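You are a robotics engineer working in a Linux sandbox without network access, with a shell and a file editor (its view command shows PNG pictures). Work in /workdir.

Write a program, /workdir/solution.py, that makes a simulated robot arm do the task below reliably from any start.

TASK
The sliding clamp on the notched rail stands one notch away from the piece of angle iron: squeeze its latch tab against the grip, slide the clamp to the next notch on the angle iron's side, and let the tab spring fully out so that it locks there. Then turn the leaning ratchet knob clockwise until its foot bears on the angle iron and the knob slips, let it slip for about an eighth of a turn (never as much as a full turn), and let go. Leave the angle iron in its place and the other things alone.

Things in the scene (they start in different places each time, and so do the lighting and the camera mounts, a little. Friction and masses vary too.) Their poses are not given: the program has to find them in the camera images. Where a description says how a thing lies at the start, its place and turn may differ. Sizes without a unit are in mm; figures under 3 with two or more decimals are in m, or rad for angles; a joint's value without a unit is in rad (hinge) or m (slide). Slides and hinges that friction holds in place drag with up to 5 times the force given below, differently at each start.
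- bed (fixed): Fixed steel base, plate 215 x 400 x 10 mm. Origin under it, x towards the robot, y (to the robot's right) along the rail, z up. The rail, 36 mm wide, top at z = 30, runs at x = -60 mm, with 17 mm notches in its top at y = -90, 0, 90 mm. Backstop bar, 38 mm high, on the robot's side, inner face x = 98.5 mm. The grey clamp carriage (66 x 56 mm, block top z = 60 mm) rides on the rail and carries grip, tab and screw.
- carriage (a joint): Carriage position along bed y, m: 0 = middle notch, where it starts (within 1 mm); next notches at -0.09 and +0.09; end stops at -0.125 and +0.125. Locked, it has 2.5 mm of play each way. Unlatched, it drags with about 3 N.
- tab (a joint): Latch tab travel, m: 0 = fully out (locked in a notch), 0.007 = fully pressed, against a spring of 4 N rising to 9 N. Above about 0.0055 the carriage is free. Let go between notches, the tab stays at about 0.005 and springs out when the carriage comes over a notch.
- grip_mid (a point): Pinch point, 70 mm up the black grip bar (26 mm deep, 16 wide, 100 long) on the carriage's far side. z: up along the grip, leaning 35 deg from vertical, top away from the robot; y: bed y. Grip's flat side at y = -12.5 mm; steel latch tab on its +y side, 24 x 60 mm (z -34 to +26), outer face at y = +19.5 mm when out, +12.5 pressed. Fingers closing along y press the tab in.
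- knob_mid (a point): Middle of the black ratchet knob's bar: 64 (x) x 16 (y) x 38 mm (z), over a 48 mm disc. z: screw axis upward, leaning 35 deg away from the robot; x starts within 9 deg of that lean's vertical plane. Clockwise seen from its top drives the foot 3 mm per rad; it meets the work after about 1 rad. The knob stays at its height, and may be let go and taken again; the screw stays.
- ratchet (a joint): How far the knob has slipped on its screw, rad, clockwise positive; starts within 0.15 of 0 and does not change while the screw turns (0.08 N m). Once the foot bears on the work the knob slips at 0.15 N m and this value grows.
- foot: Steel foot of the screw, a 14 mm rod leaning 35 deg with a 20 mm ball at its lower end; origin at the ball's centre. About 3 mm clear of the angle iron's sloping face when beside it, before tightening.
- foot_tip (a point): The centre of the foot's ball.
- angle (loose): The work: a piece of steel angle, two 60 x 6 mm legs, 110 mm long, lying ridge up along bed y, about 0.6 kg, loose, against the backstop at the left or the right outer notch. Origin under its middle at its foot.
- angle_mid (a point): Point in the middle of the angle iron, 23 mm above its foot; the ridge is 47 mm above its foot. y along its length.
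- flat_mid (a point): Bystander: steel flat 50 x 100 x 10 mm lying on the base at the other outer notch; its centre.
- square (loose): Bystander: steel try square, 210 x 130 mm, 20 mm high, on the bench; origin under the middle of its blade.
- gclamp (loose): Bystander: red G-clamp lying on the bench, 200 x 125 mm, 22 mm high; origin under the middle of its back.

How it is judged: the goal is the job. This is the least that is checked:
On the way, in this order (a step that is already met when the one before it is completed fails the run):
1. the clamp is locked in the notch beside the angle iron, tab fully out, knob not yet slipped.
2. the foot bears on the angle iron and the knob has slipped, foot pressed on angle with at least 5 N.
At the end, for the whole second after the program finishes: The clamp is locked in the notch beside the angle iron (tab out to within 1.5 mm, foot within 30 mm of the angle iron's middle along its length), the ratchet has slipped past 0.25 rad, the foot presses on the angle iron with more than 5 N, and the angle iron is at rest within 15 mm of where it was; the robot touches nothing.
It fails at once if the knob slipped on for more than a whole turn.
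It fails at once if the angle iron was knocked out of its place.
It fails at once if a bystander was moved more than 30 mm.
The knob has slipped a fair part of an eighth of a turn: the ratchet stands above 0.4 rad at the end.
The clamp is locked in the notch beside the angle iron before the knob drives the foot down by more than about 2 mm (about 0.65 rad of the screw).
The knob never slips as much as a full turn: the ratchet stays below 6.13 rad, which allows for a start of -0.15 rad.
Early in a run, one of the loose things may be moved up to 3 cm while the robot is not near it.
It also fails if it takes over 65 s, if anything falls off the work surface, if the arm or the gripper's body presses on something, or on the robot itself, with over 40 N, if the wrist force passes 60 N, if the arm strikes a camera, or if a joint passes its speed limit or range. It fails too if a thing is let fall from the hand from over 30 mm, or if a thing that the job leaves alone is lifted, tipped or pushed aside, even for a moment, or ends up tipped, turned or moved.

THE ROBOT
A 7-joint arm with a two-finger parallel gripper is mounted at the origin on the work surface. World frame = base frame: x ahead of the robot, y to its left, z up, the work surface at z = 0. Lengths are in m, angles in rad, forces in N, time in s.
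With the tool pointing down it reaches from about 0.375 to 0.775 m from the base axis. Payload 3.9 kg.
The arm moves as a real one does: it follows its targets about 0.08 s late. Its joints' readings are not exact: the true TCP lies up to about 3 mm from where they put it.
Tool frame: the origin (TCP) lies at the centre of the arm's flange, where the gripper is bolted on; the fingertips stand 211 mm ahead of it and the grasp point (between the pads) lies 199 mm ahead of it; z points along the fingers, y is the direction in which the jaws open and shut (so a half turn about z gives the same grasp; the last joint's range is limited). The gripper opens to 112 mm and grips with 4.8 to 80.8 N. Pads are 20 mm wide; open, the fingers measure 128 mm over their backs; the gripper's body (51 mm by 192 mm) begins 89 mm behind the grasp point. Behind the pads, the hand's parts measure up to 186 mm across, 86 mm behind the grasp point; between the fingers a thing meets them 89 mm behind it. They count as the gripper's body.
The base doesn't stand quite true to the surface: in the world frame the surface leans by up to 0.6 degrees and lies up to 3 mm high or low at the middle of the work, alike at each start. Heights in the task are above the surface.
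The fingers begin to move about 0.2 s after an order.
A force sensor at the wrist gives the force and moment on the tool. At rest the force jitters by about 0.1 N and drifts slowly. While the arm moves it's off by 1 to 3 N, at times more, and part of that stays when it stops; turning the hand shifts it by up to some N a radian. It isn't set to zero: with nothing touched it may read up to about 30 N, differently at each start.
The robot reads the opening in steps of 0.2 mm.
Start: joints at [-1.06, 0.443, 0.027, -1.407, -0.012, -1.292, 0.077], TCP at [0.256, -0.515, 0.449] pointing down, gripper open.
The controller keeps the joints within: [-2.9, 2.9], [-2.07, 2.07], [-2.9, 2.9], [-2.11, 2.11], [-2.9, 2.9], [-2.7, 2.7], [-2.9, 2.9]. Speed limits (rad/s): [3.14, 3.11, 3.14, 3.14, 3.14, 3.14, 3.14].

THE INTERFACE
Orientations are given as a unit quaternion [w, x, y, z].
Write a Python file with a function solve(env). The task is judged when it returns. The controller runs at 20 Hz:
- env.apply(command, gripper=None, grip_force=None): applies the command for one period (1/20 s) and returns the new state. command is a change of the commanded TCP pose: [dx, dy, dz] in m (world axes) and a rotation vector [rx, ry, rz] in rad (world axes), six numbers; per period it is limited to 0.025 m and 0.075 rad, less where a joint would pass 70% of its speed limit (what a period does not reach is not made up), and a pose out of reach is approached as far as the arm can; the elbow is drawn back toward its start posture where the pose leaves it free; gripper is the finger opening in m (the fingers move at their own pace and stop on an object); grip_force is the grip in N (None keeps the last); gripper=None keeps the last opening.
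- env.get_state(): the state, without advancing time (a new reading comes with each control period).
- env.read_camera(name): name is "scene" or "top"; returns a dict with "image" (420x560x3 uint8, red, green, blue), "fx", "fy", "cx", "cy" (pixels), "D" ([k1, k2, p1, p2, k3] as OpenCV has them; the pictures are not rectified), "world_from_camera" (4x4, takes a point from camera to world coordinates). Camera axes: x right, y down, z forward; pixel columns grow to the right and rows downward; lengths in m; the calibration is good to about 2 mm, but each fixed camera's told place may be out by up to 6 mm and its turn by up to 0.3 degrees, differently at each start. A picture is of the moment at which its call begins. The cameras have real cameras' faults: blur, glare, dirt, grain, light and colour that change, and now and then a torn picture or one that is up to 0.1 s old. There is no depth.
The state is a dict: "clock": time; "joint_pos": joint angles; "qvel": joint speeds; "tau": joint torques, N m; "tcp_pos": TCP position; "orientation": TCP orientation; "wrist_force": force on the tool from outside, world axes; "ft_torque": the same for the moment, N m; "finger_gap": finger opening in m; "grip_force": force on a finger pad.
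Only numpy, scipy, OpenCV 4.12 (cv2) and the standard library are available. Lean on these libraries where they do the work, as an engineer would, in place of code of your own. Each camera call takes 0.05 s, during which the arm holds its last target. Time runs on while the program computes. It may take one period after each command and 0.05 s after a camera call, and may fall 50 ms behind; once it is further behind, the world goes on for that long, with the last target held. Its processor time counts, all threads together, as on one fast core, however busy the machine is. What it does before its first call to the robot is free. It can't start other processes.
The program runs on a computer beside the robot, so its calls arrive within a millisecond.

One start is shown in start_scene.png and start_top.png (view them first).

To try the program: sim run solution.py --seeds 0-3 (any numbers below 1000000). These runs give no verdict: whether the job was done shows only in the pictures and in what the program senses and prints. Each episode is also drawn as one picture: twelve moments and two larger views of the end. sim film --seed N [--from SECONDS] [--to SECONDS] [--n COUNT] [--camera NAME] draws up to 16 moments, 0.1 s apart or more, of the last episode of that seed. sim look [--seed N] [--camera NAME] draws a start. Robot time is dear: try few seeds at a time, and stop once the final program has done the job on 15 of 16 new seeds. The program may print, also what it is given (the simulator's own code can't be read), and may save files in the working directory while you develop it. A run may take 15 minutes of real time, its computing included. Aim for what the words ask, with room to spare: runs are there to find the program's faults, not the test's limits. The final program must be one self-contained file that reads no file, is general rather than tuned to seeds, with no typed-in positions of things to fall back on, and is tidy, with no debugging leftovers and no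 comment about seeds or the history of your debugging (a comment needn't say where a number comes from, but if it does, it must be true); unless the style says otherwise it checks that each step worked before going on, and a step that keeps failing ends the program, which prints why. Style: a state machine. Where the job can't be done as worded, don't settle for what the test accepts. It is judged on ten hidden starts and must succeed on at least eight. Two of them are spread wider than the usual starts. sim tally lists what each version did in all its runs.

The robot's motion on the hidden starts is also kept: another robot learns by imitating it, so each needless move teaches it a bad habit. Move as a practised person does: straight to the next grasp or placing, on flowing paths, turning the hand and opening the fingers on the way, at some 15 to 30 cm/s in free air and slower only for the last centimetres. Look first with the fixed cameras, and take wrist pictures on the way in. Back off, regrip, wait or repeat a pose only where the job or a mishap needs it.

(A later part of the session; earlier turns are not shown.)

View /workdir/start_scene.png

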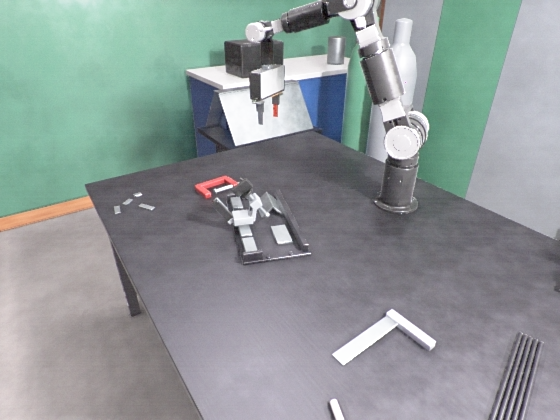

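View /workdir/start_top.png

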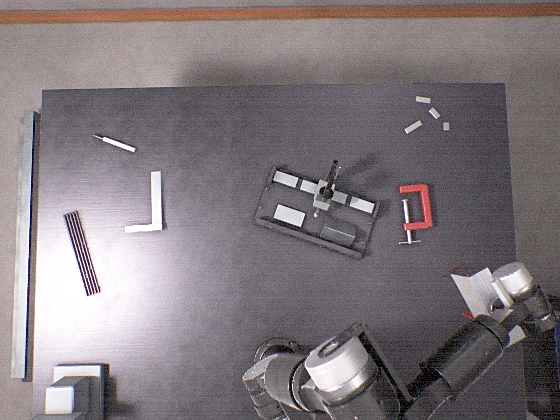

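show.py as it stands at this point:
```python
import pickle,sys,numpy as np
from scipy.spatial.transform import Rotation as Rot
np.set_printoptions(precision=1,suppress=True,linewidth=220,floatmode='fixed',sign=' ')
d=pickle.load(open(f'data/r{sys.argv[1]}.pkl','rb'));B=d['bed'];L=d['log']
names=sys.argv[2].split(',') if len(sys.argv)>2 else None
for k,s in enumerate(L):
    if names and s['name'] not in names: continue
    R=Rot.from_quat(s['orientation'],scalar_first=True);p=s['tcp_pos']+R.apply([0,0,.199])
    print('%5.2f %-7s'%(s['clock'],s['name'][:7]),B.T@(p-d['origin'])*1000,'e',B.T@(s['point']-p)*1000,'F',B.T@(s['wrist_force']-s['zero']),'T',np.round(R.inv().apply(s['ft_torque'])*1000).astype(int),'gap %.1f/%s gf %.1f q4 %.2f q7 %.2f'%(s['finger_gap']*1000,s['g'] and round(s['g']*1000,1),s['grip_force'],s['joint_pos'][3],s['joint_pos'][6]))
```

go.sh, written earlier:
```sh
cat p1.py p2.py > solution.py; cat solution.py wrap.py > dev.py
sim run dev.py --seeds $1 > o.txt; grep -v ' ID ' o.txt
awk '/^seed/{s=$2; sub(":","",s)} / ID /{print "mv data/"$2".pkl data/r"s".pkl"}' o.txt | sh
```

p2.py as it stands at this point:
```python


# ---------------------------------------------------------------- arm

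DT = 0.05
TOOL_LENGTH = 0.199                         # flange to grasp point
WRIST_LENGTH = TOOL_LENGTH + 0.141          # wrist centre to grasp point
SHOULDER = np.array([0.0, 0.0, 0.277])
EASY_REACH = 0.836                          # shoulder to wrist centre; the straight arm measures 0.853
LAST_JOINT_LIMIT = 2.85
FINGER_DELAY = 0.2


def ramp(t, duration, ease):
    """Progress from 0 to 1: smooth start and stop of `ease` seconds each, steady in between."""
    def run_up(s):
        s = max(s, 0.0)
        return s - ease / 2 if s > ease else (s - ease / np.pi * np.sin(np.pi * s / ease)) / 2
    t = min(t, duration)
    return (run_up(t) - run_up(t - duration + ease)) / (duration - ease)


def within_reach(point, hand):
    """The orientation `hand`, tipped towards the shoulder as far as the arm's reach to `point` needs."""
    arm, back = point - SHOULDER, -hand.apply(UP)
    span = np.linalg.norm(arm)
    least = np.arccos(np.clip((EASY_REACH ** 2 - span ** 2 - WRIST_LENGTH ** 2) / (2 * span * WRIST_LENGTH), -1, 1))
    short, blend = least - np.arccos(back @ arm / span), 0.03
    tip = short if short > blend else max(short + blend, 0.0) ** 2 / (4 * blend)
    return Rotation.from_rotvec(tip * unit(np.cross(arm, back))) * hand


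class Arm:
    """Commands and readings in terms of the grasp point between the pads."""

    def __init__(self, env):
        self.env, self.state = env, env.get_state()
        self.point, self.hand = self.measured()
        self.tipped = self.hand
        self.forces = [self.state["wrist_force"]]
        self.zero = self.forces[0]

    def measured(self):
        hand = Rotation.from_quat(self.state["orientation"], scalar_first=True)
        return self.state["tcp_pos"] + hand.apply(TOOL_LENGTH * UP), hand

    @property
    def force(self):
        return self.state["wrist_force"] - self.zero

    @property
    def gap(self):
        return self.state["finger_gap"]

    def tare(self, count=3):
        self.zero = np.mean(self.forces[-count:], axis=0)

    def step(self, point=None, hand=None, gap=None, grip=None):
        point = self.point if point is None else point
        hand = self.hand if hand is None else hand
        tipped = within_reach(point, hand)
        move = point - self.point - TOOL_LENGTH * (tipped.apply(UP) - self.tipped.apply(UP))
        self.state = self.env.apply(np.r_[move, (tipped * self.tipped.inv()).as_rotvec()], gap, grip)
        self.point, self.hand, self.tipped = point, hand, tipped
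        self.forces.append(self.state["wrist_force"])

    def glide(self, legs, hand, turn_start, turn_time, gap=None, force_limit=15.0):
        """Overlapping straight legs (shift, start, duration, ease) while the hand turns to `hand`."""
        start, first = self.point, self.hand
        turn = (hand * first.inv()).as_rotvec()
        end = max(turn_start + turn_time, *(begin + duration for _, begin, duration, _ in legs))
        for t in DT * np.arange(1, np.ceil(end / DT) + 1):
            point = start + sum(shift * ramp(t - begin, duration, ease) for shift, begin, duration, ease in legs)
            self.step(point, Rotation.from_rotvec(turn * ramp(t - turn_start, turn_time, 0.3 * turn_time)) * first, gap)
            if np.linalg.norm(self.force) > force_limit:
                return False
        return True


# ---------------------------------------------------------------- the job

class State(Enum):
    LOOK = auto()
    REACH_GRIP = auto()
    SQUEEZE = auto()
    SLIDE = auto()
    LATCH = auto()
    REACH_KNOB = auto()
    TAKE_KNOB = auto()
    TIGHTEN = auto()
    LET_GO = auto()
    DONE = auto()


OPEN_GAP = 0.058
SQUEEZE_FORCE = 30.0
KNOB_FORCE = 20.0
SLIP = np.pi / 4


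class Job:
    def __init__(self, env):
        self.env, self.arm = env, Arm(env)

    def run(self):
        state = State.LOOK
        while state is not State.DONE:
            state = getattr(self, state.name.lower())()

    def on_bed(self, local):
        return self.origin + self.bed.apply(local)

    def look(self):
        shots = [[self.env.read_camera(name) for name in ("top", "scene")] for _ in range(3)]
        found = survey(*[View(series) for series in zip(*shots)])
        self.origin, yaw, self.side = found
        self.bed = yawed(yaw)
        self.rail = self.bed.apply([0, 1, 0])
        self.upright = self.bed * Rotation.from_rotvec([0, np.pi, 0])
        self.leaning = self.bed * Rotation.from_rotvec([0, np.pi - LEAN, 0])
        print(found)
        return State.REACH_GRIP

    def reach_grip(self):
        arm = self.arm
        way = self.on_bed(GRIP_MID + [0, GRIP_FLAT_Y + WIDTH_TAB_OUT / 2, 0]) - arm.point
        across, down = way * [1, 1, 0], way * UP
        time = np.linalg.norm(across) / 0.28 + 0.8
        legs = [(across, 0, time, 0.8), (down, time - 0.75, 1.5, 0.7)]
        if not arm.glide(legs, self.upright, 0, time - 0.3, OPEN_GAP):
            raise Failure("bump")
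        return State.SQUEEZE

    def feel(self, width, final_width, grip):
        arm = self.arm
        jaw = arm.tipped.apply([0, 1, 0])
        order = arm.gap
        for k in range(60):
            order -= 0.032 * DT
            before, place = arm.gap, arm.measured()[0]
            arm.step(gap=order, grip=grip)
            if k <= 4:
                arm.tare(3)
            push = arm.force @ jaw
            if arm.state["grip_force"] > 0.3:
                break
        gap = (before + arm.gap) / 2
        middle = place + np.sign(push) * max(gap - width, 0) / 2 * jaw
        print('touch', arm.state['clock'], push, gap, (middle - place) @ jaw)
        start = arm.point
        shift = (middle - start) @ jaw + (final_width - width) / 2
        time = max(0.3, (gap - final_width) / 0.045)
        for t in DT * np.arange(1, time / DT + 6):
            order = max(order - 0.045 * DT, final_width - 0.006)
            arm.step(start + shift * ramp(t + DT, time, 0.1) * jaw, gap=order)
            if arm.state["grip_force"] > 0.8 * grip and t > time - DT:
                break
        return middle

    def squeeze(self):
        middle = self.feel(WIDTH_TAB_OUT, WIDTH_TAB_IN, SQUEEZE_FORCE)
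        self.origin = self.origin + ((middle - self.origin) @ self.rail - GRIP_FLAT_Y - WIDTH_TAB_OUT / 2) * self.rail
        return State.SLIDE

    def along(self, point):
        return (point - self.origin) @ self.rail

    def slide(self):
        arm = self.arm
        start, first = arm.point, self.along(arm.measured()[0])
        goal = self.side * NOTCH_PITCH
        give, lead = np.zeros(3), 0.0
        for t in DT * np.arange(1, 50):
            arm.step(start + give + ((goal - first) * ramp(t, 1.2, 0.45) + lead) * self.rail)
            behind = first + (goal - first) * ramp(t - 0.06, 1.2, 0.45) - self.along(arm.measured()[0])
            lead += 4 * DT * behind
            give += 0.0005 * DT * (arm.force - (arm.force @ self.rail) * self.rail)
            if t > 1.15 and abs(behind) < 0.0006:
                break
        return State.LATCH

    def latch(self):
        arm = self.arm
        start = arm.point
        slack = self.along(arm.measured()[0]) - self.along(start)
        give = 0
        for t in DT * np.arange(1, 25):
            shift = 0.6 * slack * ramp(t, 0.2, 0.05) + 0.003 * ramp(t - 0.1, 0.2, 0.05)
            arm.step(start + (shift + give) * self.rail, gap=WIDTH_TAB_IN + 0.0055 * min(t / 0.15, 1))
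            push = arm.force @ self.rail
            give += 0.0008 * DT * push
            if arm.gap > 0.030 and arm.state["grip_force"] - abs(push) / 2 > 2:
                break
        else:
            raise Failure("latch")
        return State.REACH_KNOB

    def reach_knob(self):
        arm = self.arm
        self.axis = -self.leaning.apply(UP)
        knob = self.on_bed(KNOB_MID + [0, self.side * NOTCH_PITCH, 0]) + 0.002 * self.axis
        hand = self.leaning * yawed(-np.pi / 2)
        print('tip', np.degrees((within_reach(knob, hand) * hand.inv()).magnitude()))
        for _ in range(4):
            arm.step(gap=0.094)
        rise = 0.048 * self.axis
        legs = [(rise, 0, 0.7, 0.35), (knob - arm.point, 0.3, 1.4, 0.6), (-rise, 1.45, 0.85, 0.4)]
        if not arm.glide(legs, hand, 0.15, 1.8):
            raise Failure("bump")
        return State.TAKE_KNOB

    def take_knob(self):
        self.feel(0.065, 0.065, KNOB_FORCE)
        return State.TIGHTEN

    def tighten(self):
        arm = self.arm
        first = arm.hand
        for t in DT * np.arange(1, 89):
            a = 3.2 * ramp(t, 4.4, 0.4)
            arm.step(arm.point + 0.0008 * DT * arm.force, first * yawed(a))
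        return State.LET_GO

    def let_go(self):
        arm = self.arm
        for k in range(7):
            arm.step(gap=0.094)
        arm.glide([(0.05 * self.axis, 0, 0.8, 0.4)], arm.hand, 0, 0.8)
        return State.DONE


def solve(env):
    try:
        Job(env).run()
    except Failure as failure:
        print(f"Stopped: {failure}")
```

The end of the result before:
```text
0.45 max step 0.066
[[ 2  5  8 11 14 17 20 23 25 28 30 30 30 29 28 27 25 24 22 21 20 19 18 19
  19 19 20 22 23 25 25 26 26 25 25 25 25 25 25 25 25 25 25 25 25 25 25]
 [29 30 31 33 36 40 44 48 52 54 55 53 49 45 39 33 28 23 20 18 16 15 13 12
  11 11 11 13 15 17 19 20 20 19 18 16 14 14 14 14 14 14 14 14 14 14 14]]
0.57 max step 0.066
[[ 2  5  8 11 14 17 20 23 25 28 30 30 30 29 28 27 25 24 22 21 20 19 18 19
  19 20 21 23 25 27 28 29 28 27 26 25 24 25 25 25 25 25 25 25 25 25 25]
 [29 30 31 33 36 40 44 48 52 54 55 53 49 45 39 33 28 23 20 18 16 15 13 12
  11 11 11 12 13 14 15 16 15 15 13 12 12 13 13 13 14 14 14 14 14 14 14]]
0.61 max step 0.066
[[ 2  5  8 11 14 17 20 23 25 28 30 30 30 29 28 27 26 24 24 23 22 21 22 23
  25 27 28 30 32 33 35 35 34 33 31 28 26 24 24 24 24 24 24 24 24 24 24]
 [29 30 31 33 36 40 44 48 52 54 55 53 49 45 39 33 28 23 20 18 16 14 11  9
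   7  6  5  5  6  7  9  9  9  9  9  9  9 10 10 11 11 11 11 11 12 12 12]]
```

```bash
cd /workdir; sed -i 's/rise = 0.048/rise = 0.052/' p2.py; sh go.sh 2; sh go.sh 13; cat > plot.py <<'E'
import pickle,sys,numpy as np,cv2
from scipy.spatial.transform import Rotation as Rot
def panel(series,lo,hi,title,xmax=4.,W=620,H=300,ticks=.1):
    im=np.full((H,W,3),255,np.uint8)
    X=lambda x:int(35+x/xmax*(W-40));Y=lambda y:int(H-(y-lo)/(hi-lo)*H)
    for y in np.arange(np.ceil(lo/ticks)*ticks,hi,ticks): cv2.line(im,(35,Y(y)),(W,Y(y)),(225,)*3); cv2.putText(im,'%g'%round(y,2),(0,Y(y)+4),0,.35,(0,0,0))
    for x in np.arange(0,xmax,.5): cv2.line(im,(X(x),0),(X(x),H),(225,)*3); cv2.putText(im,'%g'%x,(X(x),H-3),0,.35,(0,0,0))
    for (x,y),c in zip(series,[(0,0,255),(0,150,0),(255,0,0),(0,0,0),(200,0,200)]): cv2.polylines(im,[np.array([(X(a),Y(b)) for a,b in zip(x,y)],np.int32)],False,c,1,cv2.LINE_AA)
    cv2.putText(im,title,(45,15),0,.45,(0,0,0)); return im
def get(seed):
    d=pickle.load(open(f'data/r{seed}.pkl','rb'));L=d['log']
    R=Rot.from_quat([s['orientation'] for s in L],scalar_first=True);T=R.inv().apply([s['ft_torque'] for s in L]);F=np.array([s['wrist_force']-s['zero'] for s in L]);g=R.inv().apply([0,0,-1.])
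    nm=np.array([s['name'] for s in L]);gf=np.array([s['grip_force'] for s in L]);return d,L,R,T,F,g,nm,gf
if __name__=='__main__':
  rows=[]
  for seed in sys.argv[1:]:
    d,L,R,T,F,g,nm,gf=get(seed)
    free=(gf==0)&np.isin(nm,['reach_knob','take_knob','squeeze'])
    A=np.vstack([np.hstack([np.eye(3),np.cross(np.eye(3),x).T]) for x in g]).reshape(len(g),3,6)
    c=np.linalg.lstsq(A[free].reshape(-1,6),T[free].ravel(),rcond=None)[0]; Tc=T-A@c
    k=np.where(nm=='tighten')[0]; k0=np.where(free)[0][-1]; Tc-=Tc[k0-3:k0+1].mean(0)
    ax=d['bed']@[np.sin(np.radians(35)),0,-np.cos(np.radians(35))]
    j=R.apply([0,1,0]);j-=np.outer(j@ax,ax);th=np.unwrap(np.arctan2(np.cross(j[k[0]],j)@ax,j@j[k[0]])[k])
    M=R.apply(Tc)-np.cross(R.apply([0,0,.199]),F)
    e=np.where((gf==0)&(nm=='let_go'))[0]; print(seed,c.round(3),'free after',Tc[e].mean(0).round(3),F[e].mean(0).round(1))
    rows.append(np.hstack([panel([(th,-Tc[k,2]),(th,-(M@ax)[k])],-.2,1.,f'{seed} Tz(red) Taxis(green)'),panel([(th,R.inv().apply(F)[k,i]) for i in range(3)]+[(th,np.array([L[i]['finger_gap']*1000-64 for i in k]))],-20,20,'F tool xyz, gap-64',ticks=5),panel([(th,R.inv().apply(M)[k,i]) for i in range(2)],-3,3,'M tool x,y at pads',ticks=.5)]))
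  cv2.imwrite('z.png',np.vstack(rows))
E
python3 plot.py 2 13; python3 show.py 13 squeeze,slide,latch,take_knob
```

View /workdir/z.png

```text
seed 2: ran (18.3 s)
  peaks (forces smoothed over 0.04 s; joint_speed as a share of its limit): {'wrist_N': 21.32, 'joint_speed': 0.4}
  printed:
    (array([0.46879238, 0.02389963, 0.        ]), np.float64(2.761823616812015), np.float64(-1.0))
    touch 4.65 0.410494029295879 0.04530000000000001 0.006650000000000003
    tip 0.0
    touch 11.05 5.015386824923584 0.0716495 0.0033247499999999575
seed 2 drawn, picture: /workdir/pics/film_19_2.png
1 run
seed 13: ran (19.2 s)
  peaks (forces smoothed over 0.04 s; joint_speed as a share of its limit): {'wrist_N': 17.06, 'joint_speed': 0.38}
  printed:
    (array([0.56658537, 0.06655133, 0.        ]), np.float64(3.0938882585964813), np.float64(-1.0))
    touch 5.1 2.501136500705816 0.04530000000000001 0.00665000000000001
    tip 2.75566927698199
    touch 11.95 2.4591735382876148 0.068403 0.0017014999999999496
seed 13 drawn, picture: /workdir/pics/film_20_13.png
1 run
2 [ 0.064  0.166 -0.032  0.138  0.264  1.013] free after [-0.118 -0.085  0.05 ] [-0.2 -0.7 -0. ]
13 [ 1.786 -1.14   0.817 -1.066 -1.747  1.596] free after [-0.482 -0.113 -1.579] [-0.8  0.5  0.6]
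 4.50 squeeze [-133.1   -3.2  103.7] e [ 0.1 -0.2 -0.7] F [-0.8  0.5  0.2] T [  35 -261  871] gap 58.0/56.4 gf 0.0 q4 -1.20 q7 0.30
 4.55 squeeze [-132.8   -3.1  103.6] e [-0.2 -0.2 -0.6] F [ 0.2 -0.1  0.3] T [  35 -262  868] gap 58.0/54.8 gf 0.0 q4 -1.20 q7 0.30
 4.60 squeeze [-132.5   -3.1  103.4] e [-0.5 -0.2 -0.4] F [ 0.1 -0.3 -0.1] T [  30 -267  870] gap 58.0/53.2 gf 0.0 q4 -1.20 q7 0.30
 4.65 squeeze [-132.1   -3.1  103.1] e [-0.9 -0.2 -0.1] F [ 0.2 -0.1 -0.3] T [  22 -259  859] gap 58.0/51.6 gf 0.0 q4 -1.20 q7 0.29
 4.70 squeeze [-131.8   -3.1  102.8] e [-1.2 -0.3  0.2] F [ 0.2 -0.1 -0.3] T [  30 -249  867] gap 56.9/50.0 gf 0.0 q4 -1.20 q7 0.29
 4.75 squeeze [-131.4   -3.0  102.5] e [-1.6 -0.3  0.5] F [ 0.3  0.0 -0.3] T [  30 -252  869] gap 55.6/48.4 gf 0.0 q4 -1.20 q7 0.29
 4.80 squeeze [-131.3   -3.0  102.4] e [-1.7 -0.3  0.6] F [ 0.2  0.1 -0.2] T [  35 -269  860] gap 54.1/46.8 gf 0.0 q4 -1.20 q7 0.29
 4.85 squeeze [-131.7   -3.1  102.6] e [-1.3 -0.3  0.4] F [-0.1 -0.3 -0.0] T [  37 -242  870] gap 52.5/45.2 gf 0.0 q4 -1.20 q7 0.29
 4.90 squeeze [-132.0   -3.1  102.8] e [-1.0 -0.2  0.2] F [-0.4  0.0 -0.2] T [  34 -250  866] gap 50.9/43.6 gf 0.0 q4 -1.20 q7 0.29
 4.95 squeeze [-132.3   -3.1  103.0] e [-0.7 -0.2 -0.0] F [-0.2  0.1 -0.1] T [  41 -247  859] gap 49.2/42.0 gf 0.0 q4 -1.19 q7 0.29
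 5.00 squeeze [-132.5   -3.1  103.2] e [-0.5 -0.2 -0.2] F [-0.1 -0.1  0.0] T [  28 -256  860] gap 47.7/40.4 gf 0.0 q4 -1.19 q7 0.29
 5.05 squeeze [-132.7   -3.2  103.3] e [-0.3 -0.2 -0.3] F [-0.1  0.2  0.2] T [  35 -260  872] gap 46.1/38.8 gf 0.0 q4 -1.19 q7 0.29
 5.10 squeeze [-132.7   -2.5  103.3] e [-0.3 -0.8 -0.3] F [ 0.8  2.5 -0.4] T [-369 -481  876] gap 44.5/37.2 gf 0.9 q4 -1.19 q7 0.28
 5.15 squeeze [-132.8   -1.8  103.3] e [-0.2 -1.6 -0.3] F [ 0.9  3.1  0.2] T [-669 -593  897] gap 42.9/34.9 gf 1.7 q4 -1.19 q7 0.28
 5.20 squeeze [-132.8   -1.0  103.3] e [-0.2 -1.9 -0.3] F [ 1.6  3.9 -0.4] T [-826 -666  897] gap 41.4/32.7 gf 2.0 q4 -1.19 q7 0.28
 5.25 squeeze [-132.8   -0.4  103.3] e [-0.2 -2.0 -0.3] F [ 2.1  4.5 -0.7] T [-981 -627  886] gap 39.7/30.4 gf 2.4 q4 -1.19 q7 0.28
 5.30 squeeze [-132.8    0.1  103.3] e [-0.2 -2.0 -0.3] F [ 1.5  4.6 -0.9] T [-1016  -582   886] gap 38.2/28.2 gf 2.5 q4 -1.19 q7 0.28
 5.35 squeeze [-132.8    0.6  103.3] e [-0.2 -2.1 -0.3] F [ 1.3  5.4 -0.7] T [-1079  -537   884] gap 36.2/25.9 gf 2.7 q4 -1.19 q7 0.28
 5.40 squeeze [-132.8    1.3  103.3] e [-0.2 -2.2 -0.3] F [ 1.2  5.8 -1.2] T [-1137  -486   876] gap 34.0/23.7 gf 2.8 q4 -1.19 q7 0.28
 5.45 squeeze [-132.8    2.0  103.3] e [-0.2 -2.4 -0.3] F [ 1.2  5.5 -1.4] T [-1198  -436   867] gap 31.9/21.4 gf 3.0 q4 -1.19 q7 0.27
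 5.50 squeeze [-132.8    2.5  103.3] e [-0.2 -2.6 -0.3] F [ 1.0  4.2 -0.8] T [-286 -474  831] gap 29.6/19.2 gf 6.9 q4 -1.19 q7 0.27
 5.55 squeeze [-132.8    1.4  103.3] e [-0.2 -1.4 -0.3] F [ 0.6  3.1 -0.9] T [-638 -464  792] gap 27.5/19.0 gf 6.5 q4 -1.19 q7 0.27
 5.60 squeeze [-132.8    0.4  103.3] e [-0.2 -0.4 -0.3] F [ 0.8  1.2 -0.8] T [-387 -512  803] gap 25.2/19.0 gf 8.7 q4 -1.19 q7 0.27
 5.65 squeeze [-132.8    0.1  103.3] e [-0.2 -0.1 -0.3] F [ 1.5  1.7 -1.2] T [-580 -656  732] gap 24.5/19.0 gf 30.0 q4 -1.19 q7 0.27
 5.70 slide   [-132.8    0.0  103.3] e [-0.2 -0.0 -0.3] F [ 0.9  2.4 -1.7] T [-754 -558  742] gap 24.5/None gf 30.0 q4 -1.19 q7 0.27
 5.75 slide   [-132.8    0.0  103.3] e [-0.2 -0.1 -0.3] F [ 1.0  2.4 -1.7] T [-711 -580  724] gap 24.5/None gf 30.0 q4 -1.19 q7 0.27
 5.80 slide   [-132.8    0.0  103.3] e [-0.2 -0.5 -0.4] F [ 1.7  3.2 -1.4] T [-908 -727  698] gap 24.5/None gf 30.0 q4 -1.19 q7 0.27
 5.85 slide   [-132.8   -0.0  103.3] e [-0.1 -1.6 -0.4] F [ 3.3  5.5 -0.5] T [-1401 -1091   688] gap 24.5/None gf 30.0 q4 -1.19 q7 0.27
 5.90 slide   [-132.8   -0.1  103.3] e [-0.1 -3.5 -0.4] F [ 6.4  9.4  1.5] T [-2037 -1689   720] gap 24.3/None gf 30.0 q4 -1.18 q7 0.27
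 5.95 slide   [-132.8   -1.2  103.3] e [-0.0 -5.6 -0.5] F [  7.3  10.4   2.3] T [-2083 -1907   689] gap 24.3/None gf 30.0 q4 -1.18 q7 0.27
 6.00 slide   [-132.8   -4.0  103.3] e [ 0.1 -7.4 -0.4] F [  6.5  11.0   1.5] T [-2190 -1826   640] gap 24.3/None gf 30.0 q4 -1.18 q7 0.27
 6.05 slide   [-132.8   -8.8  103.4] e [ 0.3 -8.5 -0.4] F [  5.7  11.2   1.0] T [-2128 -1743   593] gap 24.3/None gf 30.0 q4 -1.18 q7 0.28
 6.10 slide   [-132.7  -15.1  103.4] e [ 0.4 -8.9 -0.4] F [ 5.2 10.3 -0.0] T [-2121 -1658   619] gap 24.3/None gf 30.0 q4 -1.18 q7 0.29
 6.15 slide   [-132.7  -22.3  103.4] e [ 0.5 -8.8 -0.3] F [ 4.0  9.7 -0.7] T [-2061 -1580   624] gap 24.3/None gf 30.0 q4 -1.17 q7 0.30
 6.20 slide   [-132.7  -29.8  103.3] e [ 0.6 -8.2 -0.3] F [ 4.3  8.9  0.3] T [-1997 -1531   652] gap 24.3/None gf 30.0 q4 -1.17 q7 0.31
 6.25 slide   [-132.7  -37.1  103.3] e [ 0.7 -7.6 -0.3] F [ 3.9  9.1  0.1] T [-1971 -1478   687] gap 24.3/None gf 30.0 q4 -1.16 q7 0.32
 6.30 slide   [-132.6  -44.1  103.3] e [ 0.8 -7.0 -0.3] F [ 4.2  8.9 -0.1] T [-1960 -1427   703] gap 24.3/None gf 30.0 q4 -1.16 q7 0.33
 6.35 slide   [-132.6  -50.6  103.3] e [ 0.9 -6.7 -0.3] F [ 3.9  9.2 -0.6] T [-1959 -1374   725] gap 24.3/None gf 30.0 q4 -1.15 q7 0.33
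 6.40 slide   [-132.6  -56.7  103.4] e [ 1.0 -6.5 -0.3] F [ 2.6  9.0  0.5] T [-1975 -1334   733] gap 24.3/None gf 30.0 q4 -1.15 q7 0.34
 6.45 slide   [-132.6  -62.6  103.3] e [ 1.0 -6.4 -0.4] F [ 3.2  9.6 -0.5] T [-1985 -1303   732] gap 24.3/None gf 30.0 q4 -1.14 q7 0.35
 6.50 slide   [-132.5  -68.3  103.4] e [ 1.1 -6.4 -0.3] F [ 2.5  9.3 -1.4] T [-1983 -1271   728] gap 24.3/None gf 30.0 q4 -1.14 q7 0.36
 6.55 slide   [-132.5  -74.0  103.3] e [ 1.1 -6.2 -0.3] F [ 2.1  9.0 -0.3] T [-1944 -1261   732] gap 24.3/None gf 30.0 q4 -1.13 q7 0.36
 6.60 slide   [-132.5  -79.3  103.3] e [ 1.2 -5.8 -0.4] F [ 3.2  8.7 -0.4] T [-1883 -1256   756] gap 24.3/None gf 30.0 q4 -1.13 q7 0.37
 6.65 slide   [-132.5  -83.9  103.3] e [ 1.2 -5.0 -0.4] F [ 3.5  8.4 -0.1] T [-1800 -1279   788] gap 24.3/None gf 30.0 q4 -1.12 q7 0.38
 6.70 slide   [-132.5  -87.7  103.3] e [ 1.3 -4.1 -0.4] F [ 3.0  8.1  0.3] T [-1780 -1197   819] gap 24.3/None gf 30.0 q4 -1.12 q7 0.38
 6.75 slide   [-132.5  -90.4  103.3] e [ 1.3 -3.1 -0.4] F [ 2.7  8.0  0.4] T [-1739 -1150   827] gap 24.3/None gf 30.0 q4 -1.12 q7 0.38
 6.80 slide   [-132.4  -91.9  103.3] e [ 1.4 -2.3 -0.4] F [ 1.8  7.8  0.1] T [-1742 -1087   845] gap 24.3/None gf 30.0 q4 -1.11 q7 0.38
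 6.85 slide   [-132.4  -92.3  103.3] e [ 1.5 -1.9 -0.4] F [ 1.4  8.0 -0.6] T [-1723  -919   836] gap 24.3/None gf 30.0 q4 -1.11 q7 0.38
 6.90 slide   [-132.4  -92.3  103.3] e [ 1.5 -1.5 -0.4] F [-0.8  5.7 -1.8] T [-1220  -396   800] gap 24.5/None gf 30.0 q4 -1.11 q7 0.38
 6.95 slide   [-132.4  -92.3  103.3] e [ 1.5 -1.0 -0.4] F [-3.2  3.6 -2.7] T [-916  126  764] gap 24.5/None gf 30.0 q4 -1.11 q7 0.38
 7.00 slide   [-132.4  -92.3  103.3] e [ 1.5 -0.6 -0.4] F [-5.3  3.0 -3.4] T [-779  516  703] gap 24.5/None gf 30.0 q4 -1.11 q7 0.38
 7.05 slide   [-132.4  -92.2  103.4] e [ 1.4 -0.1 -0.5] F [-5.4  2.6 -5.4] T [-718  498  727] gap 24.5/None gf 30.0 q4 -1.11 q7 0.38
 7.10 slide   [-132.4  -92.2  103.3] e [ 1.3  0.3 -0.6] F [-4.9  1.6 -5.8] T [-620  350  738] gap 24.5/None gf 30.0 q4 -1.11 q7 0.38
 7.15 slide   [-132.4  -92.2  103.3] e [ 1.2  0.8 -0.7] F [-5.0  0.5 -3.8] T [-471  340  755] gap 24.5/None gf 30.0 q4 -1.11 q7 0.38
 7.20 slide   [-132.4  -92.2  103.3] e [ 1.1  1.2 -0.8] F [-2.9  0.3 -1.2] T [-382  -94  739] gap 24.5/None gf 30.0 q4 -1.11 q7 0.38
 7.25 slide   [-132.4  -92.2  103.3] e [ 0.9  1.6 -0.9] F [-2.6 -0.9 -0.6] T [-178 -102  767] gap 24.5/None gf 30.0 q4 -1.11 q7 0.38
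 7.30 slide   [-132.4  -92.2  103.3] e [ 0.9  2.0 -1.0] F [-3.6 -2.3 -1.1] T [  75   74  792] gap 24.5/None gf 30.0 q4 -1.11 q7 0.38
 7.35 slide   [-132.4  -92.2  103.3] e [ 0.8  2.5 -1.0] F [-4.3 -3.6 -1.4] T [ 358  239  813] gap 24.5/None gf 30.0 q4 -1.11 q7 0.38
 7.40 slide   [-132.4  -92.1  103.3] e [ 0.7  2.9 -1.0] F [-4.6 -4.9 -1.3] T [ 579  319  831] gap 24.5/None gf 30.0 q4 -1.11 q7 0.38
 7.45 slide   [-132.4  -92.1  103.3] e [ 0.6  3.3 -1.0] F [-4.2 -5.6 -1.0] T [ 698  269  836] gap 24.6/None gf 30.0 q4 -1.11 q7 0.37
 7.50 slide   [-132.5  -92.1  103.3] e [ 0.5  3.7 -1.0] F [-3.9 -6.3 -0.5] T [ 803  183  846] gap 24.6/None gf 30.0 q4 -1.11 q7 0.37
 7.55 slide   [-132.5  -92.1  103.3] e [ 0.4  4.1 -1.1] F [-3.6 -6.9 -0.2] T [ 921  125  864] gap 24.6/None gf 30.0 q4 -1.11 q7 0.37
 7.60 slide   [-132.5  -92.1  103.3] e [ 0.3  4.6 -1.1] F [-3.4 -7.5 -0.2] T [ 1047   124   882] gap 24.6/None gf 30.1 q4 -1.11 q7 0.37
 7.65 slide   [-132.5  -92.1  103.3] e [ 0.2  5.0 -1.1] F [-3.4 -8.4 -0.3] T [ 1179   159   891] gap 24.6/None gf 30.1 q4 -1.11 q7 0.37
 7.70 slide   [-132.5  -92.0  103.3] e [ 0.1  5.3 -1.1] F [-3.3 -8.4 -0.3] T [ 1169   108   903] gap 24.6/None gf 30.1 q4 -1.11 q7 0.37
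 7.75 slide   [-132.5  -91.7  103.3] e [ 0.1  5.5 -1.1] F [-2.7 -8.3  0.4] T [1155   -2  908] gap 24.6/None gf 30.1 q4 -1.11 q7 0.37
 7.80 slide   [-132.5  -91.5  103.3] e [-0.0  5.6 -1.1] F [-2.2 -8.6  0.5] T [1152  -76  922] gap 24.6/None gf 30.1 q4 -1.11 q7 0.37
 7.85 slide   [-132.5  -91.2  103.2] e [-0.1  5.6 -1.1] F [-1.7 -8.6  0.5] T [1152 -138  929] gap 24.6/None gf 30.1 q4 -1.11 q7 0.37
 7.90 slide   [-132.5  -90.9  103.2] e [-0.1  5.7 -1.1] F [-1.4 -8.5  0.5] T [1144 -202  925] gap 24.6/None gf 30.1 q4 -1.11 q7 0.37
 7.95 slide   [-132.5  -90.7  103.2] e [-0.2  5.7 -1.0] F [-1.0 -8.4  0.6] T [1152 -274  914] gap 24.6/None gf 30.1 q4 -1.11 q7 0.37
 8.00 slide   [-132.5  -90.4  103.2] e [-0.2  5.6 -1.0] F [-0.5 -8.3  0.9] T [1145 -360  913] gap 24.6/None gf 30.1 q4 -1.11 q7 0.36
 8.05 latch   [-132.5  -90.2  103.2] e [-0.2  5.5 -1.0] F [ 0.3 -8.2  1.3] T [1135 -508  896] gap 24.6/26.8 gf 30.1 q4 -1.11 q7 0.36
 8.10 latch   [-132.5  -90.2  103.2] e [-0.2  4.9 -1.0] F [ 2.3 -6.4  2.3] T [ 767 -927  858] gap 24.6/28.7 gf 30.1 q4 -1.11 q7 0.36
 8.15 latch   [-132.5  -90.2  103.2] e [-0.2  3.5 -1.0] F [ 3.9 -2.7  4.2] T [  -40 -1346   862] gap 24.5/30.5 gf 30.0 q4 -1.11 q7 0.36
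 8.20 latch   [-132.5  -90.2  103.2] e [-0.2  2.6 -1.0] F [ 4.1 -1.8  4.1] T [  -99 -1360   883] gap 24.5/30.5 gf 30.0 q4 -1.11 q7 0.36
 8.25 latch   [-132.5  -89.5  103.2] e [-0.2  2.2 -1.0] F [ 5.2 -1.0  4.9] T [  164 -1423   970] gap 26.1/30.5 gf 9.3 q4 -1.11 q7 0.36
 8.30 latch   [-132.5  -88.7  103.3] e [-0.2  2.2 -1.0] F [ 5.3  0.3  2.9] T [ -219 -1426   930] gap 27.8/30.5 gf 7.0 q4 -1.11 q7 0.36
 8.35 latch   [-132.5  -87.8  103.3] e [-0.2  1.8 -1.0] F [ 5.4  2.7  1.0] T [ -630 -1420   904] gap 29.6/30.5 gf 4.7 q4 -1.11 q7 0.36
 8.40 latch   [-132.5  -87.4  103.3] e [-0.2  1.5 -1.0] F [ 6.1  0.8  0.4] T [ -126 -1656   879] gap 30.2/30.5 gf 5.3 q4 -1.11 q7 0.36
10.95 take_kn [-54.6 -89.9 161.0] e [-0.6 -0.1  0.6] F [-1.9 -0.4 -0.1] T [-576 -137  182] gap 93.9/92.3 gf 0.0 q4 -0.54 q7 -1.12
11.00 take_kn [-54.2 -89.9 161.1] e [-0.9 -0.1  0.6] F [ 0.3  0.0  0.1] T [-576 -127  192] gap 93.9/90.7 gf 0.0 q4 -0.54 q7 -1.12
11.05 take_kn [-54.0 -89.9 161.1] e [-1.1 -0.1  0.5] F [ 0.4 -0.1 -0.2] T [-577 -133  195] gap 93.9/89.1 gf 0.0 q4 -0.54 q7 -1.12
11.10 take_kn [-54.1 -90.0 161.4] e [-1.0 -0.0  0.2] F [ 0.1  0.1 -0.0] T [-580 -124  184] gap 93.9/87.5 gf 0.0 q4 -0.54 q7 -1.12
11.15 take_kn [-54.4 -90.0 161.8] e [-0.8 -0.0 -0.2] F [-0.2  0.1 -0.0] T [-583 -122  196] gap 93.0/85.9 gf 0.0 q4 -0.54 q7 -1.12
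11.20 take_kn [-54.6 -90.0 162.1] e [-0.5 -0.0 -0.5] F [-0.3  0.2  0.1] T [-579 -128  199] gap 91.5/84.3 gf 0.0 q4 -0.53 q7 -1.13
11.25 take_kn [-54.8 -90.0 162.4] e [-0.3  0.0 -0.8] F [-0.1  0.2  0.4] T [-573 -134  197] gap 90.0/82.7 gf 0.0 q4 -0.53 q7 -1.13
11.30 take_kn [-54.9 -90.1 162.7] e [-0.2  0.1 -1.1] F [-0.1 -0.3  0.5] T [-581 -126  194] gap 88.5/81.1 gf 0.0 q4 -0.53 q7 -1.13
11.35 take_kn [-55.0 -90.1 162.8] e [-0.1  0.1 -1.2] F [-0.1  0.1  0.3] T [-567 -121  191] gap 86.8/79.5 gf 0.0 q4 -0.53 q7 -1.13
11.40 take_kn [-55.1 -90.1 162.7] e [-0.1  0.1 -1.1] F [-0.1  0.1  0.1] T [-570 -123  192] gap 85.2/77.9 gf 0.0 q4 -0.53 q7 -1.13
11.45 take_kn [-55.1 -90.1 162.5] e [-0.1  0.1 -0.8] F [-0.1  0.1  0.1] T [-574 -126  194] gap 83.7/76.3 gf 0.0 q4 -0.53 q7 -1.13
11.50 take_kn [-55.1 -90.1 162.3] e [-0.1  0.1 -0.7] F [ 0.3  0.1 -0.1] T [-575 -124  195] gap 82.0/74.7 gf 0.0 q4 -0.53 q7 -1.13
11.55 take_kn [-55.1 -90.2 162.2] e [-0.1  0.2 -0.6] F [ 0.3  0.3  0.1] T [-572 -119  193] gap 80.5/73.1 gf 0.0 q4 -0.53 q7 -1.13
11.60 take_kn [-55.1 -90.2 162.2] e [-0.1  0.2 -0.6] F [ 0.2  0.2  0.2] T [-580 -123  202] gap 78.8/71.5 gf 0.0 q4 -0.53 q7 -1.13
11.65 take_kn [-55.1 -90.2 162.2] e [-0.1  0.2 -0.6] F [ 0.3  0.3 -0.0] T [-569 -118  196] gap 77.2/69.9 gf 0.0 q4 -0.53 q7 -1.13
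11.70 take_kn [-55.1 -90.2 162.2] e [-0.1  0.2 -0.6] F [ 0.2  0.4  0.1] T [-575 -120  195] gap 75.7/68.3 gf 0.0 q4 -0.52 q7 -1.13
11.75 take_kn [-55.1 -90.2 162.2] e [-0.0  0.2 -0.6] F [ 0.2  0.3  0.1] T [-576 -120  198] gap 74.0/66.7 gf 0.0 q4 -0.52 q7 -1.13
11.80 take_kn [-55.1 -90.2 162.2] e [-0.0  0.2 -0.6] F [ 0.3  0.4  0.2] T [-573 -121  200] gap 72.5/65.1 gf 0.0 q4 -0.52 q7 -1.14
11.85 take_kn [-55.1 -90.2 162.2] e [-0.0  0.2 -0.6] F [ 0.2  0.4  0.1] T [-577 -120  195] gap 70.8/63.5 gf 0.0 q4 -0.52 q7 -1.14
11.90 take_kn [-55.1 -90.2 162.3] e [-0.0  0.2 -0.6] F [ 0.1  0.4  0.2] T [-568 -121  188] gap 69.2/61.9 gf 0.0 q4 -0.52 q7 -1.14
11.95 take_kn [-55.2 -90.2 162.2] e [ 0.1  0.2 -0.6] F [-2.3  0.4 -1.0] T [-1095   -91   200] gap 67.6/60.3 gf 1.2 q4 -0.52 q7 -1.14
12.00 take_kn [-55.6 -90.1 162.1] e [ 0.4  0.1 -0.4] F [-8.7 -1.7 -5.7] T [-2702   336   158] gap 66.1/59.0 gf 5.0 q4 -0.52 q7 -1.14
12.05 take_kn [-55.8 -90.1 161.9] e [ 0.4  0.1 -0.4] F [-7.9 -1.2 -3.3] T [-2119   261   170] gap 65.2/59.0 gf 20.0 q4 -0.52 q7 -1.14
12.10 take_kn [-55.8 -90.1 161.9] e [ 0.1  0.1 -0.6] F [-7.3 -1.5 -2.7] T [-1903   286   185] gap 65.2/59.0 gf 20.0 q4 -0.52 q7 -1.14
12.15 take_kn [-55.9 -90.1 161.9] e [-0.2  0.1 -0.8] F [-6.7 -1.8 -2.7] T [-1835   340   194] gap 65.2/59.0 gf 20.0 q4 -0.52 q7 -1.14
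12.20 take_kn [-55.9 -90.1 161.9] e [-0.4  0.1 -0.9] F [-6.7 -2.0 -2.4] T [-1771   376   218] gap 65.2/59.0 gf 20.0 q4 -0.52 q7 -1.14
12.25 take_kn [-55.9 -90.1 161.9] e [-0.4  0.1 -0.9] F [-6.5 -1.9 -2.2] T [-1700   374   225] gap 65.2/59.0 gf 20.0 q4 -0.52 q7 -1.14
```

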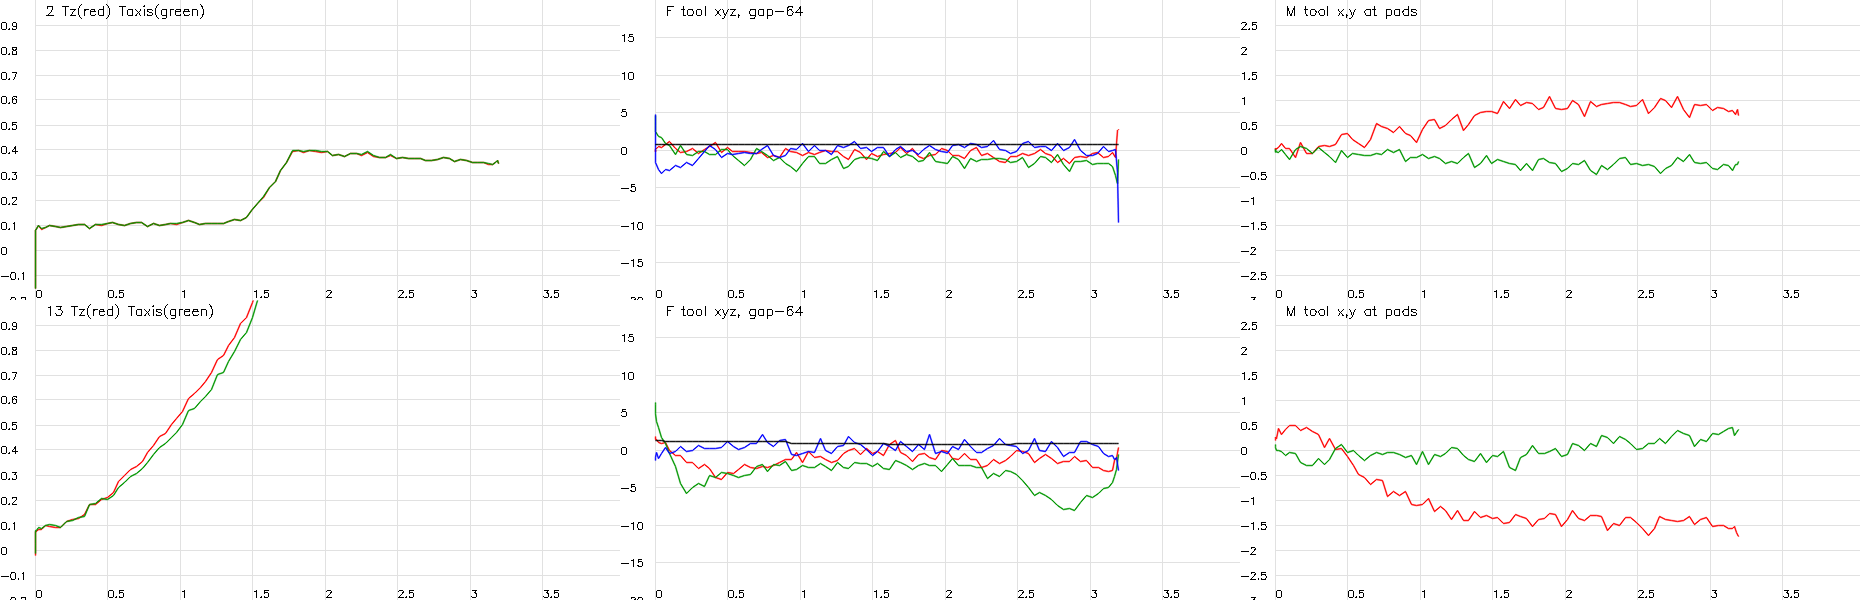

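```bash
cd /workdir; cat > tq.py <<'E'
from plot import *
np.set_printoptions(precision=3,suppress=True,linewidth=200)
for seed in (2,13):
    d,L,R,T,F,g,nm,gf=get(seed); free=gf==0; Tw=R.apply(T); M=R.as_matrix()
    G=np.array([np.cross(M[i].T,[0,0,-1.]).T for i in range(len(M))]); I=np.tile(np.eye(3),(len(M),1,1))
    for n,A in (('tool+grav',np.concatenate([M,G],2)),('world+grav',np.concatenate([I,G],2)),('both',np.concatenate([I,M,G],2))):
        c=np.linalg.lstsq(A[free].reshape(-1,A.shape[2]),Tw[free].ravel(),rcond=None)[0]; r=R.inv().apply(Tw-A@c)[free]; print(seed,n,c,r.std(0))
    for i in np.where(free)[0][::9]: print(nm[i],Tw[i],T[i],L[i]['wrist_force'],L[i]['joint_pos'][6].round(2))
E
python3 tq.py
```

```text
2 tool+grav [-0.211  0.13  -0.027  0.115  0.532  0.914] [0.033 0.033 0.02 ]
2 world+grav [ 0.035 -0.029  0.009  0.     0.277  0.887] [0.032 0.024 0.044]
2 both [ 0.011  0.003 -0.045 -0.182  0.127 -0.067  0.112  0.495  0.926] [0.032 0.023 0.023]
reach_grip [ 0.14  -0.269  0.062] [ 0.303 -0.006 -0.062] [ -0.467  -4.824 -18.722] 0.08
reach_grip [ 0.1   -0.224  0.053] [ 0.244  0.018 -0.053] [ -1.406  -5.536 -17.19 ] 0.08
reach_grip [ 0.201 -0.251  0.063] [ 0.321 -0.007 -0.062] [ -0.625  -5.639 -19.698] 0.13
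reach_grip [ 0.235 -0.225  0.05 ] [ 0.325  0.009 -0.05 ] [ -0.097  -5.552 -19.908] 0.21
reach_grip [ 0.278 -0.168  0.039] [ 0.326 -0.004 -0.035] [ -0.804  -4.926 -19.077] 0.3
reach_grip [ 0.316 -0.143  0.027] [ 0.347  0.006 -0.023] [  0.059  -4.258 -18.109] 0.39
reach_grip [ 0.356 -0.209  0.03 ] [ 0.408  0.064 -0.027] [  0.507  -5.328 -17.611] 0.49
reach_grip [ 0.301 -0.122  0.029] [ 0.325  0.002 -0.027] [ -0.575  -4.442 -18.648] 0.5
reach_grip [ 0.301 -0.137  0.02 ] [ 0.331  0.016 -0.019] [ -0.166  -4.438 -18.492] 0.49
squeeze [ 0.293 -0.127  0.036] [ 0.319  0.01  -0.037] [ -0.061  -4.518 -18.605] 0.48
reach_knob [ 0.295 -0.043  0.032] [ 0.29  -0.069 -0.033] [ -1.347  -3.974 -19.325] 0.56
reach_knob [ 0.224 -0.161  0.012] [ 0.241  0.13  -0.038] [  0.483  -6.106 -18.936] 0.25
reach_knob [ 0.065 -0.147 -0.033] [ 0.001  0.164 -0.018] [ -2.073  -4.757 -19.291] -0.29
reach_knob [-0.007 -0.224 -0.069] [-0.188  0.14   0.008] [ -0.473  -3.473 -17.45 ] -0.74
reach_knob [-0.088 -0.315 -0.076] [-0.326  0.073  0.041] [ -0.706  -4.134 -19.624] -0.92
take_knob [-0.087 -0.291 -0.078] [-0.302  0.067  0.048] [ -0.436  -4.645 -18.982] -0.95
take_knob [-0.082 -0.292 -0.067] [-0.301  0.065  0.036] [ -0.429  -4.219 -18.84 ] -0.96
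let_go [-0.234 -0.723  0.031] [ 0.756 -0.065 -0.05 ] [ -0.978  -5.194 -19.396] 2.07
let_go [-0.229 -0.695  0.036] [ 0.729 -0.058 -0.056] [ -0.768  -6.066 -18.133] 2.11
13 tool+grav [ 0.393 -0.016  0.499  0.195 -0.389  1.12 ] [0.043 0.066 0.37 ]
13 world+grav [ 0.035  0.012 -0.507  0.241 -0.005  1.109] [0.03  0.133 0.339]
13 both [ 0.35  -0.033  0.327  1.862  0.018  0.866  0.205 -2.148  1.102] [0.042 0.11  0.314]
reach_grip [ 0.244  0.111 -0.301] [ 0.01  -0.268  0.301] [-3.294 29.73   8.388] 0.08
reach_grip [ 0.211  0.154 -0.338] [-0.037 -0.258  0.338] [-1.611 28.725  8.512] 0.09
reach_grip [ 0.226  0.16  -0.474] [ 0.013 -0.276  0.475] [-3.158 29.916  7.265] 0.12
reach_grip [ 0.195  0.211 -0.617] [ 0.017 -0.286  0.617] [-1.745 28.694  9.443] 0.16
reach_grip [ 0.157  0.237 -0.724] [ 0.027 -0.281  0.725] [-2.341 28.806  8.455] 0.2
reach_grip [ 0.105  0.26  -0.818] [ 0.031 -0.278  0.819] [-2.704 29.543 10.004] 0.22
reach_grip [ 0.079  0.256 -0.858] [ 0.049 -0.261  0.859] [-3.261 30.042  7.945] 0.25
reach_grip [ 0.122  0.324 -0.856] [ 0.106 -0.325  0.857] [-4.461 31.659  7.851] 0.31
reach_grip [ 0.059  0.275 -0.872] [ 0.039 -0.281  0.871] [-4.019 29.537  9.463] 0.31
reach_grip [ 0.048  0.242 -0.873] [ 0.035 -0.245  0.873] [-2.326 29.151  8.402] 0.3
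squeeze [ 0.047  0.24  -0.87 ] [ 0.037 -0.242  0.87 ] [-2.782 29.633  8.47 ] 0.29
reach_knob [ 0.03   0.293 -0.873] [ 0.013 -0.293  0.873] [-3.2   29.237  7.824] 0.36
reach_knob [-0.158  0.109 -0.858] [-0.077 -0.063  0.873] [-2.621 29.053  8.079] 0.08
reach_knob [-0.408 -0.157 -0.651] [-0.318  0.053  0.714] [-2.405 29.159  9.772] -0.43
reach_knob [-0.303 -0.365 -0.281] [-0.434 -0.055  0.335] [-0.892 30.068  8.658] -0.93
reach_knob [-0.228 -0.513 -0.104] [-0.529 -0.123  0.175] [-2.3   29.169  8.344] -1.12
take_knob [-0.235 -0.567 -0.095] [-0.58  -0.124  0.184] [-1.298 29.616  7.959] -1.12
take_knob [-0.235 -0.559 -0.106] [-0.572 -0.119  0.193] [-1.611 29.41   7.961] -1.13
let_go [ 0.302 -0.637  0.111] [ 0.604 -0.258 -0.278] [-1.033 30.147  8.47 ] 1.99
let_go [ 0.233 -0.556  0.151] [ 0.526 -0.184 -0.275] [-1.684 30.219  7.381] 2.0
```

```bash
cd /workdir; cat > tq.py <<'E'
from plot import *
np.set_printoptions(precision=4,suppress=True,linewidth=200)
for seed in sys.argv[1:]:
    d,L,R,T,F,g,nm,gf=get(seed); free=gf==0; Tw=R.apply(T); M=R.as_matrix(); F0=np.array([s['wrist_force'] for s in L])[free].mean(0)
    X=lambda v:np.array([np.cross(M[i].T,v).T for i in range(len(M))]); G=X([0,0,-1.]);H=X(F0); I=np.tile(np.eye(3),(len(M),1,1))
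    for n,A in (('b,g,F0',[M,G,H]),('gz,F0',[G[:,:,2:],H]),('w,g,F0',[I,G,H]),('w,b,g,F0',[I,M,G,H])):
        A=np.concatenate(A,2)
        c=np.linalg.lstsq(A[free].reshape(-1,A.shape[2]),Tw[free].ravel(),rcond=None)[0]; r=R.inv().apply(Tw-A@c)[free]; print(seed,n,c,r.std(0))
E
python3 tq.py 2 13
```

```text
2 b,g,F0 [-0.0168  0.0017 -0.0085 -0.025   0.0314  1.102  -0.0001  0.0144 -0.0095] [0.0295 0.0207 0.0053]
2 gz,F0 [ 1.109  -0.0016  0.0151 -0.0098] [0.0294 0.0208 0.0067]
2 w,g,F0 [ 0.0863  0.009  -0.0391  0.1316 -0.0675  0.8054 -0.0093  0.0192  0.0085] [0.0286 0.0209 0.0052]
2 w,b,g,F0 [ 0.4427  0.0069 -0.1198  0.0743 -0.0866  0.122   0.681  -0.6138 -0.3916 -0.0456  0.0443  0.0776] [0.0265 0.0203 0.0064]
13 b,g,F0 [ 0.0222 -0.0518 -0.0189 -0.059  -0.0248  1.0901 -0.0301 -0.0001  0.0011] [0.0247 0.026  0.0078]
13 gz,F0 [ 1.0886 -0.0291  0.0005  0.0012] [0.0247 0.0265 0.0146]
13 w,g,F0 [ 0.03    0.0096  0.0097 -0.0082  0.0013  1.0983 -0.0296  0.0004  0.0002] [0.0237 0.0276 0.0089]
13 w,b,g,F0 [ 0.1842  0.0348 -0.0446  0.0606 -0.1127  0.0303 -0.1144 -0.0779  1.0888 -0.0272 -0.002  -0.005 ] [0.0225 0.0257 0.0101]
```

```bash
cd /workdir; python3 - <<'E'
s=open('plot.py').read()
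a=s.index("    free=");b=s.index("    k=np.where(nm=='tighten')")
s=s[:a]+'''    free=(gf==0)&np.isin(nm,['reach_grip','reach_knob']); F0=np.array([s['wrist_force'] for s in L])[free].mean(0); f=R.inv().apply(F0)
    A=np.array([np.hstack([np.eye(3),np.cross(np.eye(3),x).T,np.cross(np.eye(3),y).T]) for x,y in zip(g,f)]); w=1/np.array([.04,.04,.008])
    c=np.linalg.lstsq(np.vstack([(A*w[:,None])[free].reshape(-1,9),3*np.diag(1/np.array([.03,.03,.03,.02,.02,3,.05,.05,.05]))]),np.r_[(T*w)[free].ravel(),np.zeros(9)],rcond=None)[0]; Tc=T-A@c
'''+s[b:]
open('plot.py','w').write(s)
E
python3 plot.py 2 13
```

View /workdir/z.png

```text
2 [ 0.    -0.013  0.003 -0.003  0.003  1.119 -0.002  0.015 -0.01 ] free after [ 0.011  0.004 -0.03 ] [-0.2 -0.7 -0. ]
13 [ 1.000e-03  0.000e+00 -3.400e-02 -1.300e-02  6.000e-03  1.082e+00
 -3.100e-02  1.000e-03  1.000e-03] free after [ 0.021 -0.014  0.022] [-0.8  0.5  0.6]
```

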